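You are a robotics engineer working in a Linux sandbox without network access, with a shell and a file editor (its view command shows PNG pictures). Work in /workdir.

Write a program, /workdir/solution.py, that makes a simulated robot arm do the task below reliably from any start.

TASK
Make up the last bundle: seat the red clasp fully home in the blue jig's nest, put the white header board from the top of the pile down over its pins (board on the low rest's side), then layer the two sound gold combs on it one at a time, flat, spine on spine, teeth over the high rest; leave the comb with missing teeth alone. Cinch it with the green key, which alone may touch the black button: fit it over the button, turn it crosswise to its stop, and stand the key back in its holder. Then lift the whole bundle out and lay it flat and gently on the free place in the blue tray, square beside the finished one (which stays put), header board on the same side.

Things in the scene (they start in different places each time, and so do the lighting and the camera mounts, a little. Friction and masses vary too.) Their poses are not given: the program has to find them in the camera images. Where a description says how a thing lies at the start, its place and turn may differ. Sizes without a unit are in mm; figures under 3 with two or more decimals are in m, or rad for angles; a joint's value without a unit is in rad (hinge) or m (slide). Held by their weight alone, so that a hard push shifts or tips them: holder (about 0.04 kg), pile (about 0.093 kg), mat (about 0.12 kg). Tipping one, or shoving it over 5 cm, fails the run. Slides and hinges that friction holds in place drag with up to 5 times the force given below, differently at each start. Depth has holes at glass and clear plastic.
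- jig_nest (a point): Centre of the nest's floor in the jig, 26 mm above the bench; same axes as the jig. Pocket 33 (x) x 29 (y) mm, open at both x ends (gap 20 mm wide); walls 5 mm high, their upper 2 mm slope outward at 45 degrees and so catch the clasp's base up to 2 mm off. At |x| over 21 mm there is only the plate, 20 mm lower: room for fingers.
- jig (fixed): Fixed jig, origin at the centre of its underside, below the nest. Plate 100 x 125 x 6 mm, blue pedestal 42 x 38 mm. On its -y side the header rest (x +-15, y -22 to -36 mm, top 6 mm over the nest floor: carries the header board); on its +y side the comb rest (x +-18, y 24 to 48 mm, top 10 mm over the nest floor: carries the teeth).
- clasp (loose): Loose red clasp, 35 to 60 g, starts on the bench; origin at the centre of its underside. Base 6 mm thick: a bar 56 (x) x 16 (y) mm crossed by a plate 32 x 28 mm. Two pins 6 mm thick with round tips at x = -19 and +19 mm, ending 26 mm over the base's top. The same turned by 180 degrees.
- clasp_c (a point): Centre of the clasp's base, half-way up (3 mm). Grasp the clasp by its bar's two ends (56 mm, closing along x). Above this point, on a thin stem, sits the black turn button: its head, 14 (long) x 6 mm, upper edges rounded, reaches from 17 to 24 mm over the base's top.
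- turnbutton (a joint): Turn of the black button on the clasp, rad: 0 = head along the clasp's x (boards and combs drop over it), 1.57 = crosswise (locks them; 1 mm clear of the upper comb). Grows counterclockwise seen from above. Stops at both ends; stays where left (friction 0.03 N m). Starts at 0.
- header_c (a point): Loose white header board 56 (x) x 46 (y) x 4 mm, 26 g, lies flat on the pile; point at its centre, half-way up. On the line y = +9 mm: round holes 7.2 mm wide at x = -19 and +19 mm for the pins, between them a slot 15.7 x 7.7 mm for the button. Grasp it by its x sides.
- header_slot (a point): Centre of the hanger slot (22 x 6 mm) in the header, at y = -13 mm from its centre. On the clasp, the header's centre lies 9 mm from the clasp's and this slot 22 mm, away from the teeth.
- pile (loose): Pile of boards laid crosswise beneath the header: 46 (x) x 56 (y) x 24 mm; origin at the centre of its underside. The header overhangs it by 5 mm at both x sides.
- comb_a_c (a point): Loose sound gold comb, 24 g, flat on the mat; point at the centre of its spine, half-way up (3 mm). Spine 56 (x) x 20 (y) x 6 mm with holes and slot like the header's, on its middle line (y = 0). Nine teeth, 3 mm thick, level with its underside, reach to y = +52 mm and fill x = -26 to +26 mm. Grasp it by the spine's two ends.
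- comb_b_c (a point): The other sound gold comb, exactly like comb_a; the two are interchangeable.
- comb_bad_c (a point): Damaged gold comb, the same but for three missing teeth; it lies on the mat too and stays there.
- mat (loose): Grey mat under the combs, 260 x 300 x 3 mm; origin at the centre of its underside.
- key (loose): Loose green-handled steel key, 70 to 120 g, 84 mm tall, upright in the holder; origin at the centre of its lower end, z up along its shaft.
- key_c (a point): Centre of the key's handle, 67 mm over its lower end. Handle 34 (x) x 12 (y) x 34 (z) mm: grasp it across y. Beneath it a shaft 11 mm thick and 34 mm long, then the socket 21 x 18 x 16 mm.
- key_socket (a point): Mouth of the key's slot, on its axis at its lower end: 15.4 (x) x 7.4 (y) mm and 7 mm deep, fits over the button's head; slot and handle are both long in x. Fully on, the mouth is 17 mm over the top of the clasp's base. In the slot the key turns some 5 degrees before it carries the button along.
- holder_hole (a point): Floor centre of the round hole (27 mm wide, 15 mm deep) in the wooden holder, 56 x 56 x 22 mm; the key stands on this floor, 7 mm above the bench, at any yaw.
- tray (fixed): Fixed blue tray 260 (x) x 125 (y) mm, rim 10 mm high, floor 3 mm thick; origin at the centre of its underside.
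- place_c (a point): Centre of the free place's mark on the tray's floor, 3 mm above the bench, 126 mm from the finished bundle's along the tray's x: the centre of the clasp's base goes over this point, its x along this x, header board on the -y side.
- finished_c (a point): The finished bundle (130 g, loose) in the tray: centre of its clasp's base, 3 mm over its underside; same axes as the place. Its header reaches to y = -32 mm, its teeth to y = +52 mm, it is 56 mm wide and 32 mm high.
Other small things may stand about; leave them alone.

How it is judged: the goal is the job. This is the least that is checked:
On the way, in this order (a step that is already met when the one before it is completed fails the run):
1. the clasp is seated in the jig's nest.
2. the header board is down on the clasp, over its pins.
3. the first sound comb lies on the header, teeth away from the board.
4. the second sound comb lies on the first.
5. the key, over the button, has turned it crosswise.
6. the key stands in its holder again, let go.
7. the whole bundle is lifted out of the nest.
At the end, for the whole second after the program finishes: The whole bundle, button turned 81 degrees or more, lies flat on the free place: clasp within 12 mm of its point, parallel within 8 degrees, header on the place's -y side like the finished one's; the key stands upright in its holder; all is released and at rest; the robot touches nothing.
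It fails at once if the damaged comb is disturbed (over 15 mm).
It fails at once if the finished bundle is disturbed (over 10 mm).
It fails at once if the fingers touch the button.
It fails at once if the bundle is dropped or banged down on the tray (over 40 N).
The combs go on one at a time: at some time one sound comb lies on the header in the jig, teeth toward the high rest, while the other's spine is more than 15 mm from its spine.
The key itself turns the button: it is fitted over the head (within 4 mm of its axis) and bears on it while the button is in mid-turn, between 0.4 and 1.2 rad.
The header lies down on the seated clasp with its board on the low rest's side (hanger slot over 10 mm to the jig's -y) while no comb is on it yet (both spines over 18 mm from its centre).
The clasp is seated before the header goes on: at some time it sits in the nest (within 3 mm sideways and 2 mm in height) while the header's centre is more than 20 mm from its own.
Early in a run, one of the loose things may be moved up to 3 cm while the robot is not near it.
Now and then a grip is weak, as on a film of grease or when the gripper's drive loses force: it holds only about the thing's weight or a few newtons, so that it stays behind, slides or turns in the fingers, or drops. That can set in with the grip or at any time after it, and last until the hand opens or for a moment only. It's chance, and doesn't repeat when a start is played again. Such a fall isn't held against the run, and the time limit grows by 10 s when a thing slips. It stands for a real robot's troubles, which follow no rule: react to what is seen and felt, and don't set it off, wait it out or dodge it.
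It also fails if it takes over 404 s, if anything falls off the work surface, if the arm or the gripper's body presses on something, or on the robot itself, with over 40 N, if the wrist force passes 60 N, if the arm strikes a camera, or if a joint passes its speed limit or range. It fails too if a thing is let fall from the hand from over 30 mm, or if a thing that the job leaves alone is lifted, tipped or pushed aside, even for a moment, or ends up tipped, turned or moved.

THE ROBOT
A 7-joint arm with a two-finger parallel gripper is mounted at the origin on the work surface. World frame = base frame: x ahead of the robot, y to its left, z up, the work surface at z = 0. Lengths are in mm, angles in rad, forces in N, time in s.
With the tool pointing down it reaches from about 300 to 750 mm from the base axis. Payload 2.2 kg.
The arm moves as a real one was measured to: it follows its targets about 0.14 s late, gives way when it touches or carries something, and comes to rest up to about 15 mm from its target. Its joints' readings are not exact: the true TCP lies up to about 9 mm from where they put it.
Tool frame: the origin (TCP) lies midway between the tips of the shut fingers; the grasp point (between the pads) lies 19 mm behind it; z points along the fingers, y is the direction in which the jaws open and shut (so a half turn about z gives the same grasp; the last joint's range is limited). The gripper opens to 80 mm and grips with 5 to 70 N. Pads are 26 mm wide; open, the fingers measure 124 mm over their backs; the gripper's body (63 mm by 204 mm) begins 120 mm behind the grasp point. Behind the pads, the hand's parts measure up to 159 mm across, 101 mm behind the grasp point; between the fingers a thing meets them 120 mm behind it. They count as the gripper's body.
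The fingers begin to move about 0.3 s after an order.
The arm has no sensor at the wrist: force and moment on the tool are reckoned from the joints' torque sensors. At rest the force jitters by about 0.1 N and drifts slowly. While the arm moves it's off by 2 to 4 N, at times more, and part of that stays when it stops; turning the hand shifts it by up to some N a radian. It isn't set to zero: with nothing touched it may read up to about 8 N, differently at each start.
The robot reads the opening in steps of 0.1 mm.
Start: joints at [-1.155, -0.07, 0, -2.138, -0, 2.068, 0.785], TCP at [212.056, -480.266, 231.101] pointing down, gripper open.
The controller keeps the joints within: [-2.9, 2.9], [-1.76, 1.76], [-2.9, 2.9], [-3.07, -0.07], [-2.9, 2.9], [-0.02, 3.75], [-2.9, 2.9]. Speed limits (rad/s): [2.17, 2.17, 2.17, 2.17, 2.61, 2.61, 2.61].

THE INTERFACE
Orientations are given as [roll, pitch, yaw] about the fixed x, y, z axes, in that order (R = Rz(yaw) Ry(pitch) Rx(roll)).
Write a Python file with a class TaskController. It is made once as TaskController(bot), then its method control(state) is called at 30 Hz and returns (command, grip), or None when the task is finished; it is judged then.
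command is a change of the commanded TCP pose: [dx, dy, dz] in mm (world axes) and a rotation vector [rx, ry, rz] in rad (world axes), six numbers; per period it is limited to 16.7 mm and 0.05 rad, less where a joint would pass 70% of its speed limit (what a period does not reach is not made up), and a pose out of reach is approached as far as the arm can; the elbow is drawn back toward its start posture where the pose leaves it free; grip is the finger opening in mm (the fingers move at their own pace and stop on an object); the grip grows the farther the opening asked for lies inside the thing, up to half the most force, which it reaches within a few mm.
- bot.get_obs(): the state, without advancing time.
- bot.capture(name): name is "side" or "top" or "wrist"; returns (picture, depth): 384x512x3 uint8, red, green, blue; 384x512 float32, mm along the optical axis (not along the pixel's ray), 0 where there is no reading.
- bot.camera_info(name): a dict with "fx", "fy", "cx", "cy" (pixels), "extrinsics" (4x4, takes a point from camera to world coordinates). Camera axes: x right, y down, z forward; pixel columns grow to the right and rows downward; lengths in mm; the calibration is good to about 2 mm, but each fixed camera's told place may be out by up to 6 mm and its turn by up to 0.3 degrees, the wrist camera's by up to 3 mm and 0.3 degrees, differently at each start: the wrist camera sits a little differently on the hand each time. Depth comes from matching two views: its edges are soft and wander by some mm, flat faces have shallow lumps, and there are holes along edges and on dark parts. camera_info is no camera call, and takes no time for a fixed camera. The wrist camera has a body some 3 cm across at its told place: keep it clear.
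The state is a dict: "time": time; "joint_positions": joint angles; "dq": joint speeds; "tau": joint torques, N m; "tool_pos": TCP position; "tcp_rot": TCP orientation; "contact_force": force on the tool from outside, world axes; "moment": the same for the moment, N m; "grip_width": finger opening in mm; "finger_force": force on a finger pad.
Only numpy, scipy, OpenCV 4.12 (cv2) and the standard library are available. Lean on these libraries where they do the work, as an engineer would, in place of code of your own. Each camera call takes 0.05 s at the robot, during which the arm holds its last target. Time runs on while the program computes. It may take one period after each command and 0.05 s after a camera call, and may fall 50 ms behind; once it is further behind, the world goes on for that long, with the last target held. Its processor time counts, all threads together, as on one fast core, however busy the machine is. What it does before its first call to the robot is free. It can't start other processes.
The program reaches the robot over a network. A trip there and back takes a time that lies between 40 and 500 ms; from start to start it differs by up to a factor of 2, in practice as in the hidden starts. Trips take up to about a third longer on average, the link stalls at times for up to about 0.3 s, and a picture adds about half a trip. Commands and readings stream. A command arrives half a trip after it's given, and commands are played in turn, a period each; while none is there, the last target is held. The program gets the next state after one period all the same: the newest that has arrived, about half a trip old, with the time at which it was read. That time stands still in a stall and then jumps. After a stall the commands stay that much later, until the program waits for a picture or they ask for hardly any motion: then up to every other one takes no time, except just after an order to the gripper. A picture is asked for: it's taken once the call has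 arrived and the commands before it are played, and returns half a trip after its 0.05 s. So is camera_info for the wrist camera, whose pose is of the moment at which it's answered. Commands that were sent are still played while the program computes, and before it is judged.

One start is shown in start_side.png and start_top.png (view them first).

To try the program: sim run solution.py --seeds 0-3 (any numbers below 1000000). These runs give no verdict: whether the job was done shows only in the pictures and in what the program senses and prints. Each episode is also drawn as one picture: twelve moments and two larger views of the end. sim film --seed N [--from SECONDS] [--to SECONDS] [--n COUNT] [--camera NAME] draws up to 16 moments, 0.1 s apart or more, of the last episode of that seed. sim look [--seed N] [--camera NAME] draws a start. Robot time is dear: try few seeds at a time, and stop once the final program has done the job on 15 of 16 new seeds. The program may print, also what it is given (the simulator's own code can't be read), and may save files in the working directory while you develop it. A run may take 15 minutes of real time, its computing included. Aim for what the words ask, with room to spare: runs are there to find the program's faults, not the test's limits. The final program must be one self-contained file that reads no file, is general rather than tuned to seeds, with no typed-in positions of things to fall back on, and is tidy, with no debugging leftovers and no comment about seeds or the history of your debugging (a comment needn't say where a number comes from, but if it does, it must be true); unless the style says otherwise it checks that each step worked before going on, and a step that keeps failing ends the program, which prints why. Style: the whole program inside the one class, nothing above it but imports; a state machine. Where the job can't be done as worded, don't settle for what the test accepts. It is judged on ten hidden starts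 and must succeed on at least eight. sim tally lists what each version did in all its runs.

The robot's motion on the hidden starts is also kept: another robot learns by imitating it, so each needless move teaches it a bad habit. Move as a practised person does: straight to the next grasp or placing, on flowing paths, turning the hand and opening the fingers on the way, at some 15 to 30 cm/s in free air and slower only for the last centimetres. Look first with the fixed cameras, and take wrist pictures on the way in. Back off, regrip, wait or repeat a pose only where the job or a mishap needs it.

View /workdir/start_side.png

View /workdir/start_top.png

```bash
cd /workdir; ls -la; sim --help; sim run --help; sim look --help; sim film --help; nproc; python3 -V
```

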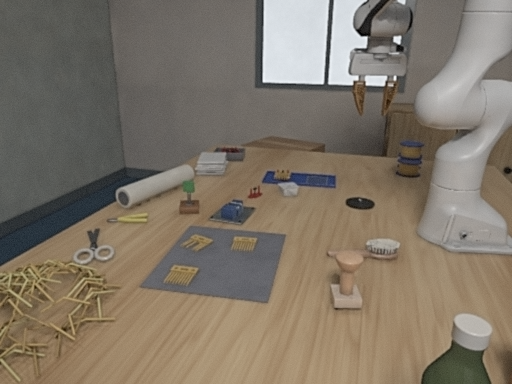

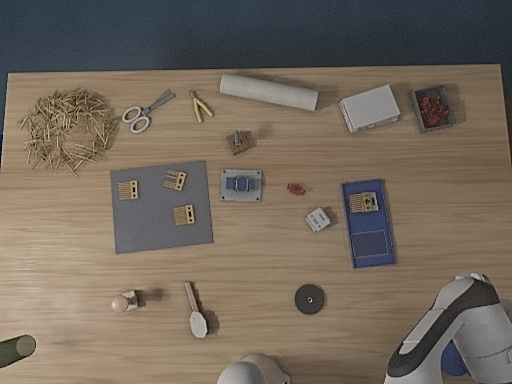

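```text
total 556
drwxr-xr-x  3 agent agent   4096 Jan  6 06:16 .
drwxr-xr-x 23 root  root    4096 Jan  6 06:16 ..
drwxr-xr-x  2 agent agent   4096 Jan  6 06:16 pics
-rw-r--r--  1 agent agent 273882 Jan  1  1970 start_side.png
-rw-r--r--  1 agent agent 282058 Jan  1  1970 start_top.png
usage: sim [-h] {run,look,film,tally} ...

positional arguments:
  {run,look,film,tally}

options:
  -h, --help            show this help message and exit
usage: sim run [-h] [--seeds SEEDS] [--film] program

positional arguments:
  program

options:
  -h, --help     show this help message and exit
  --seeds SEEDS
  --film
usage: sim look [-h] [--seed SEED] [--camera CAMERA]

options:
  -h, --help       show this help message and exit
  --seed SEED
  --camera CAMERA
usage: sim film [-h] [--seed SEED] [--from START] [--to STOP] [--n N]
                [--camera CAMERA]

options:
  -h, --help       show this help message and exit
  --seed SEED
  --from START
  --to STOP
  --n N
  --camera CAMERA
4
Python 3.13.15
```

```bash
cd /workdir; mkdir -p d; cat > cap0.py <<'E'
import numpy as np, pickle, os, time
class TaskController:
    def __init__(s,bot):
        s.bot=bot
    def control(s,st):
        o={'st':st}
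        for n in ('top','side','wrist'):
            t=s.bot.get_obs()['time']
            o[n]=s.bot.capture(n); o[n+'_i']=s.bot.camera_info(n)
            print(n,t,s.bot.get_obs()['time'])
        k=len([f for f in os.listdir('/workdir/d') if f.startswith('s')])
        pickle.dump(o,open('/workdir/d/s%d_%d.pk'%(k,int(o['top'][0].sum())%10000),'wb'))
        np.set_printoptions(precision=3,suppress=True)
        print(k,int(o['top'][0].sum())%10000)
        print(st,o['top_i'],o['side_i'],o['wrist_i'])
        return None
E
time sim run cap0.py --seeds 0-1; ls d pics; sim look --seed 0 --camera wrist; sim tally
```

```text
seed 0: ran (3.21 s)
  peaks (forces smoothed over 0.04 s; joint_speed as a share of its limit): {'wrist_N': 0.04, 'joint_speed': 0.0}
  printed:
    top 0.0 0.3583
    side 0.3583 0.925
    wrist 0.925 1.7583
    1 4450
    {'time': 0.0, 'joint_positions': array([-1.155, -0.071,  0.   , -2.138, -0.   ,  2.068,  0.785]), 'dq': array([-0.003, -0.001, -0.002, -0.   ,  0.001,  0.004,  0.   ]), 'tau': array([ -1.042, -28.556,  -1.056,  23.475,   0.263,   2.622,   0.038]), 'tool_pos': array([ 212.05 , -480.235,  231.275]), 'tcp_rot': array([ 3.142, -0.   , -1.155]), 'contact_force': array([ 1.589,  0.998, -1.54 ]), 'moment': array([ 0.155, -0.198,  0.031]), 'finger_force': 0.0, 'grip_width': 80.497} {'fx': 425.1604670772501, 'fy': 425.1604670772501, 'cx': 250.6097415017607, 'cy': 191.84760152859786, 'extrinsics': array([[  -0.007,   -0.985,    0.175,  321.023],
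           [  -1.   ,    0.007,   -0.003,  -11.911],
           [   0.002,   -0.175,   -0.985, 1267.985],
           [   0.   ,    0.   ,    0.   ,    1.   ]])} {'fx': 396.7981028711708, 'fy': 396.7981028711708, 'cx': 251.55973026291764, 'cy': 189.39532172637465, 'extrinsics': array([[  -0.955,   -0.108,    0.278,  216.273],
           [  -0.297,    0.289,   -0.91 , 1033.727],
           [   0.018,   -0.951,   -0.308,  422.941],
           [   0.   ,    0.   ,    0.   ,    1.   ]])} {'fx': 425.5247321910424, 'fy': 425.5247321910424, 'cx': 248.0054017588641, 'cy': 196.33767743347337, 'extrinsics': array([[  -0.915,   -0.39 ,   -0.104,  251.308],
           [  -0.404,    0.883,    0.239, -546.008],
           [  -0.002,    0.261,   -0.965,  416.997],
           [   0.   ,    0.   ,    0.   ,    1.   ]])}
seed 1: ran (3.41 s)
  peaks (forces smoothed over 0.04 s; joint_speed as a share of its limit): {'wrist_N': 0.04, 'joint_speed': 0.0}
  printed:
    top 0.0 0.3917
    side 0.3917 0.9667
    wrist 0.9667 1.925
    0 1219
    {'time': 0.0, 'joint_positions': array([-1.155, -0.071,  0.   , -2.138,  0.   ,  2.068,  0.785]), 'dq': array([-0.002, -0.   ,  0.003,  0.002,  0.001,  0.002,  0.001]), 'tau': array([  0.746, -28.1  ,   0.743,  22.415,   0.651,   2.206,  -0.058]), 'tool_pos': array([ 212.05 , -480.237,  231.271]), 'tcp_rot': array([-3.142, -0.   , -1.155]), 'contact_force': array([-0.419, -2.417, -0.437]), 'moment': array([-0.024,  0.008, -0.058]), 'finger_force': 0.0, 'grip_width': 80.497} {'fx': 425.1604670772501, 'fy': 425.1604670772501, 'cx': 250.6097415017607, 'cy': 191.84760152859786, 'extrinsics': array([[  -0.02 ,   -0.983,    0.183,  303.517],
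           [  -1.   ,    0.02 ,    0.001,   -1.338],
           [  -0.005,   -0.183,   -0.983, 1289.045],
           [   0.   ,    0.   ,    0.   ,    1.   ]])} {'fx': 396.7981028711708, 'fy': 396.7981028711708, 'cx': 251.55973026291764, 'cy': 189.39532172637465, 'extrinsics': array([[  -0.96 ,   -0.07 ,    0.273,  215.839],
           [  -0.281,    0.31 ,   -0.908, 1048.056],
           [  -0.021,   -0.948,   -0.317,  437.359],
           [   0.   ,    0.   ,    0.   ,    1.   ]])} {'fx': 425.5247321910424, 'fy': 425.5247321910424, 'cx': 248.0054017588641, 'cy': 196.33767743347337, 'extrinsics': array([[  -0.915,   -0.39 ,   -0.104,  251.307],
           [  -0.404,    0.883,    0.239, -546.008],
           [  -0.002,    0.261,   -0.965,  417.001],
           [   0.   ,    0.   ,    0.   ,    1.   ]])}
2 run
d:
s0_1219.pk
s1_4450.pk

pics:
picture: /workdir/pics/look_1.png
version 1, cap0.py: 2 runs, on seeds 0-1; peak wrist force 0 N, highest fall 0 mm, largest shift of a thing to be left alone 0 mm
The program as it stands hasn't run.

real	0m6.399s
user	0m0.021s
sys	0m0.008s
```

```bash
cd /workdir; cat > v.py <<'E'
import pickle,numpy as np,cv2
from scipy.spatial.transform import Rotation as R
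np.set_printoptions(precision=4,suppress=True)
ims=[]
for f in ('s0_1219','s1_4450'):
    o=pickle.load(open(f'd/{f}.pk','rb'))
    T=np.eye(4);T[:3,:3]=R.from_euler('xyz',o['st']['tcp_rot']).as_matrix();T[:3,3]=o['st']['tool_pos']
    print(np.linalg.inv(T)@o['wrist_i']['extrinsics'])
    im,d=o['top'];i=o['top_i'];v,u=np.mgrid[:384,:512]
    P=np.stack([(u-i['cx'])/i['fx']*d,(v-i['cy'])/i['fy']*d,d],-1)@i['extrinsics'][:3,:3].T+i['extrinsics'][:3,3]
    z=cv2.applyColorMap(np.clip((P[...,2]+15)*4,0,255).astype('u1'),cv2.COLORMAP_JET);z[d==0]=0
    ims.append(np.hstack([cv2.resize(a[100:300,90:420],None,fx=3,fy=3,interpolation=cv2.INTER_CUBIC) for a in (im[...,::-1],z)]))
cv2.imwrite('pics/a.png',np.vstack(ims))
E
python3 v.py; for s in 2 3 4 5; do sim look --seed $s --camera top; done; ls pics
```

View /workdir/pics/a.png

View /workdir/pics/look_1.png

```text
[[  -0.0002   -0.9653   -0.2611   76.0753]
 [   1.        0.0003   -0.002    -9.3445]
 [   0.002    -0.2611    0.9653 -185.7086]
 [   0.        0.        0.        1.    ]]
[[  -0.0002   -0.9653   -0.2611   76.0763]
 [   1.        0.0003   -0.002    -9.3453]
 [   0.002    -0.2611    0.9653 -185.7013]
 [   0.        0.        0.        1.    ]]
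picture: /workdir/pics/look_2.png
picture: /workdir/pics/look_3.png
picture: /workdir/pics/look_4.png
picture: /workdir/pics/look_5.png
a.png
look_1.png
look_2.png
look_3.png
look_4.png
look_5.png
```

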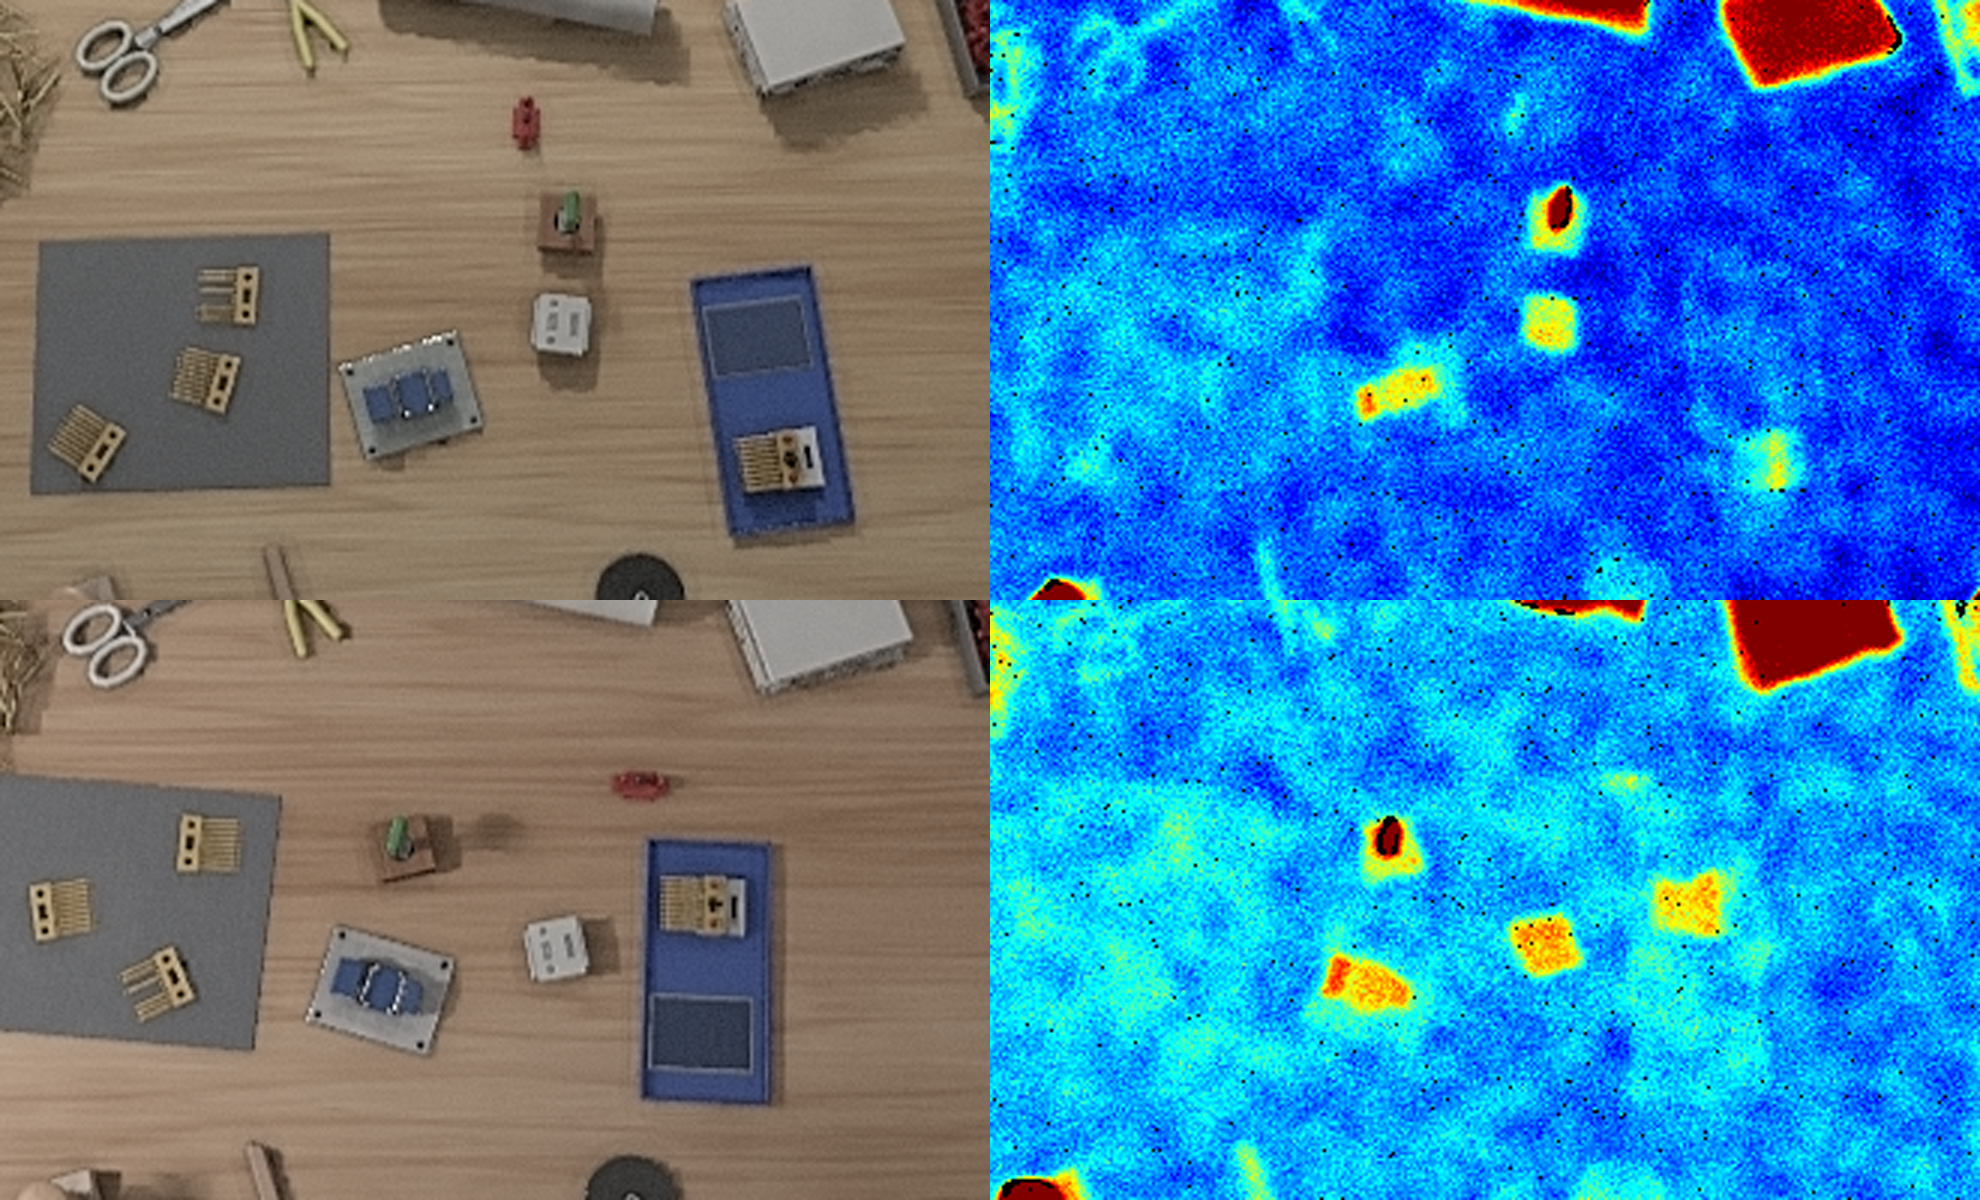

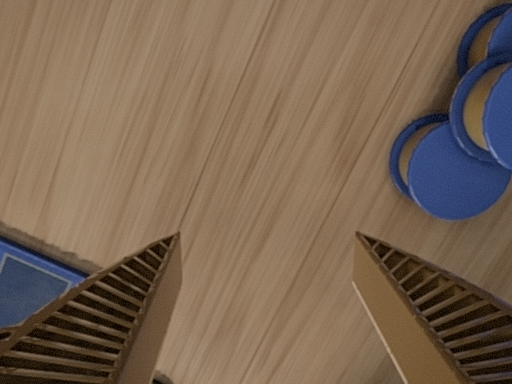

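```bash
cd /workdir; for s in 6 7 8 9 10 11 12 13; do sim look --seed $s --camera top >/dev/null; done; python3 -c "
import cv2,numpy as np
a=[cv2.imread(f'pics/look_{i}.png') for i in range(2,14)];print(a[0].shape)
a=[cv2.resize(x[60:340,50:460],None,fx=1.55,fy=1.55,interpolation=cv2.INTER_CUBIC) for x in a]
cv2.imwrite('pics/a.png',np.vstack([np.hstack(a[i:i+3]) for i in (0,3,6,9)]))"
```

View /workdir/pics/a.png

```text
(384, 512, 3)
```

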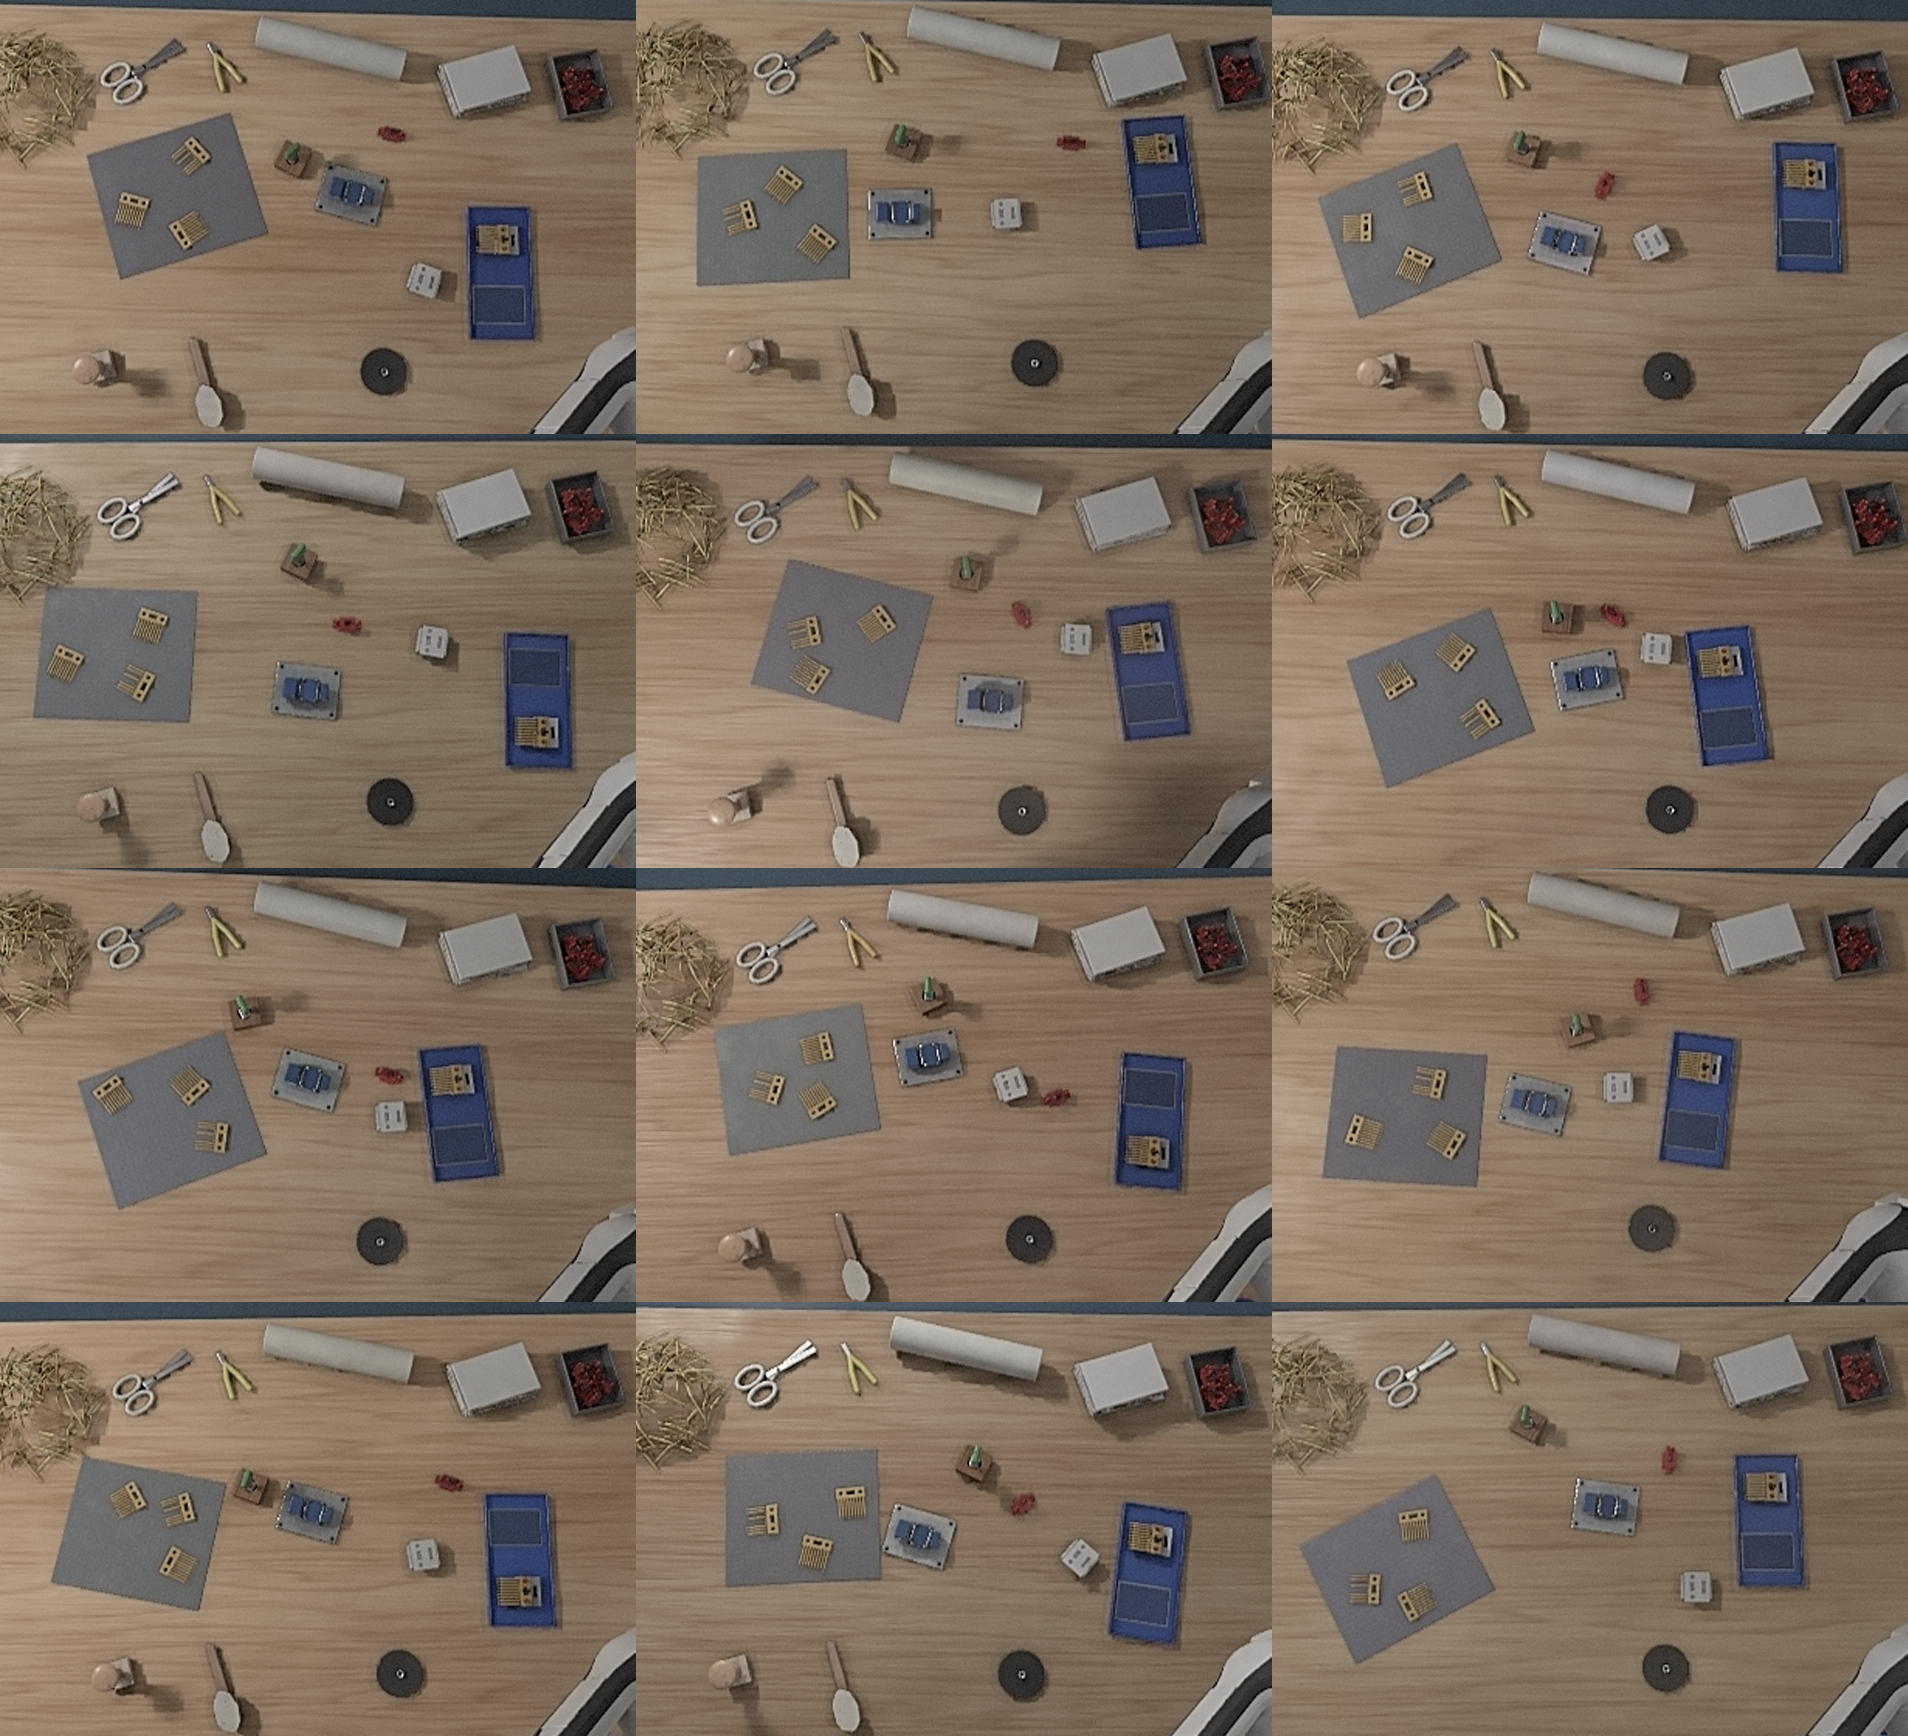

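```bash
cd /workdir; cat > exp1.py <<'E'
import numpy as np, pickle
from scipy.spatial.transform import Rotation as R
class TaskController:
    def __init__(s,bot):
        s.bot=bot; s.g=s.run(); s.log=[]; s.pics=[]; s.grip=80
    def control(s,st):
        s.st=st
        try: c=next(s.g)
        except StopIteration:
            pickle.dump((s.log,s.pics),open('/workdir/d/exp1.pk','wb')); return None
        s.log.append((st,s.c.copy()))
        return c,s.grip
    def go(s,t,T):
        a=s.c.copy(); n=int(T*30)
        for i in range(1,n+1):
            u=i/n; u=u*u*(3-2*u); c=a+(np.array(t)-a)*u; d=c-s.c; s.c=c
            yield np.r_[d[:3],0,0,d[3]]
    def wait(s,T):
        for i in range(int(T*30)): yield np.zeros(6)
    def pic(s,n):
        a=s.st; im=s.bot.capture('wrist'); b=s.bot.get_obs(); print(n,a['time'],b['time']); s.pics.append((n,im,b))
    def run(s):
        s.c=np.r_[s.st['tool_pos'],s.st['tcp_rot'][2]]
        i=s.bot.camera_info('top');E=i['extrinsics']
        def P(x,y,z):
            u=90+x/3-.33;v=100+(y-600)/3-.33; r=E[:3,:3]@[(u-i['cx'])/i['fx'],(v-i['cy'])/i['fy'],1]
            return (E[:3,3]+r*(z-E[2,3])/r[2])[:2]
        for n,p,psi,zs in [('place',P(700,1032,3),1.55,[110]),('clasp',P(640,785,6),0,[100,50]),('header',P(556,948,28),1.8,[110,60]),('key',P(399,832,84),0,[150,110]),('comb',P(192,843,9),1.5,[120,40]),('jig',P(385,987,26),1.3,[120,65])]:
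            for z in zs:
                t=np.r_[p,z,psi]; 
                if np.linalg.norm(t[:2]-s.c[:2])>1 and s.c[2]<120: yield from s.go(np.r_[s.c[:2],130,s.c[3]],.5)
                yield from s.go(t,max(.6,np.linalg.norm((t-s.c)[:3])/200,abs(t-s.c)[3]/.9)); yield from s.wait(1); s.pic(n)
        for d in ([15,0,0,0],[0,15,0,0],[0,0,15,0],[0,0,0,.12]):
            a=s.c.copy()
            yield from s.go(a+d,2); yield from s.wait(.7); yield from s.go(a,2); yield from s.wait(.7)
        for g in (56,0):
            s.grip=g; yield from s.wait(1.7); s.pic('g')
E
sim run exp1.py --seeds 0; python3 -c "import matplotlib; print('mpl')"; python3 -c "
import pickle,cv2,numpy as np
l,p=pickle.load(open('d/exp1.pk','rb'))
a=[x[1][0][...,::-1] for x in p]; a=a[:1]+a[2:]
cv2.imwrite('pics/a.png',np.vstack([np.hstack(a[i:i+4]) for i in (0,4,8)]))"
```

View /workdir/pics/a.png

```text
seed 0: ran (62.3 s, 0.06 s of it while the program computed)
  peaks (forces smoothed over 0.04 s; joint_speed as a share of its limit): {'wrist_N': 1.88, 'joint_speed': 0.62}
  printed:
    place 3.825 4.4417
    clasp 7.6417 8.2417
    clasp 9.825 10.35
    header 13.8167 14.4417
    header 16.0083 16.6167
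    key 20.125 20.6917
    key 22.15 22.95
    comb 26.1333 26.85
    comb 28.4167 29.2
    jig 31.8167 32.5417
    jig 34.1583 34.7167
    g 57.9917 58.6083
    g 60.3167 60.7667
seed 0 drawn, picture: /workdir/pics/film_3_0.png
1 run
Traceback (most recent call last):
  File "<string>", line 1, in <module>
    import matplotlib; print('mpl')
    ^^^^^^^^^^^^^^^^^
ModuleNotFoundError: No module named 'matplotlib'
```

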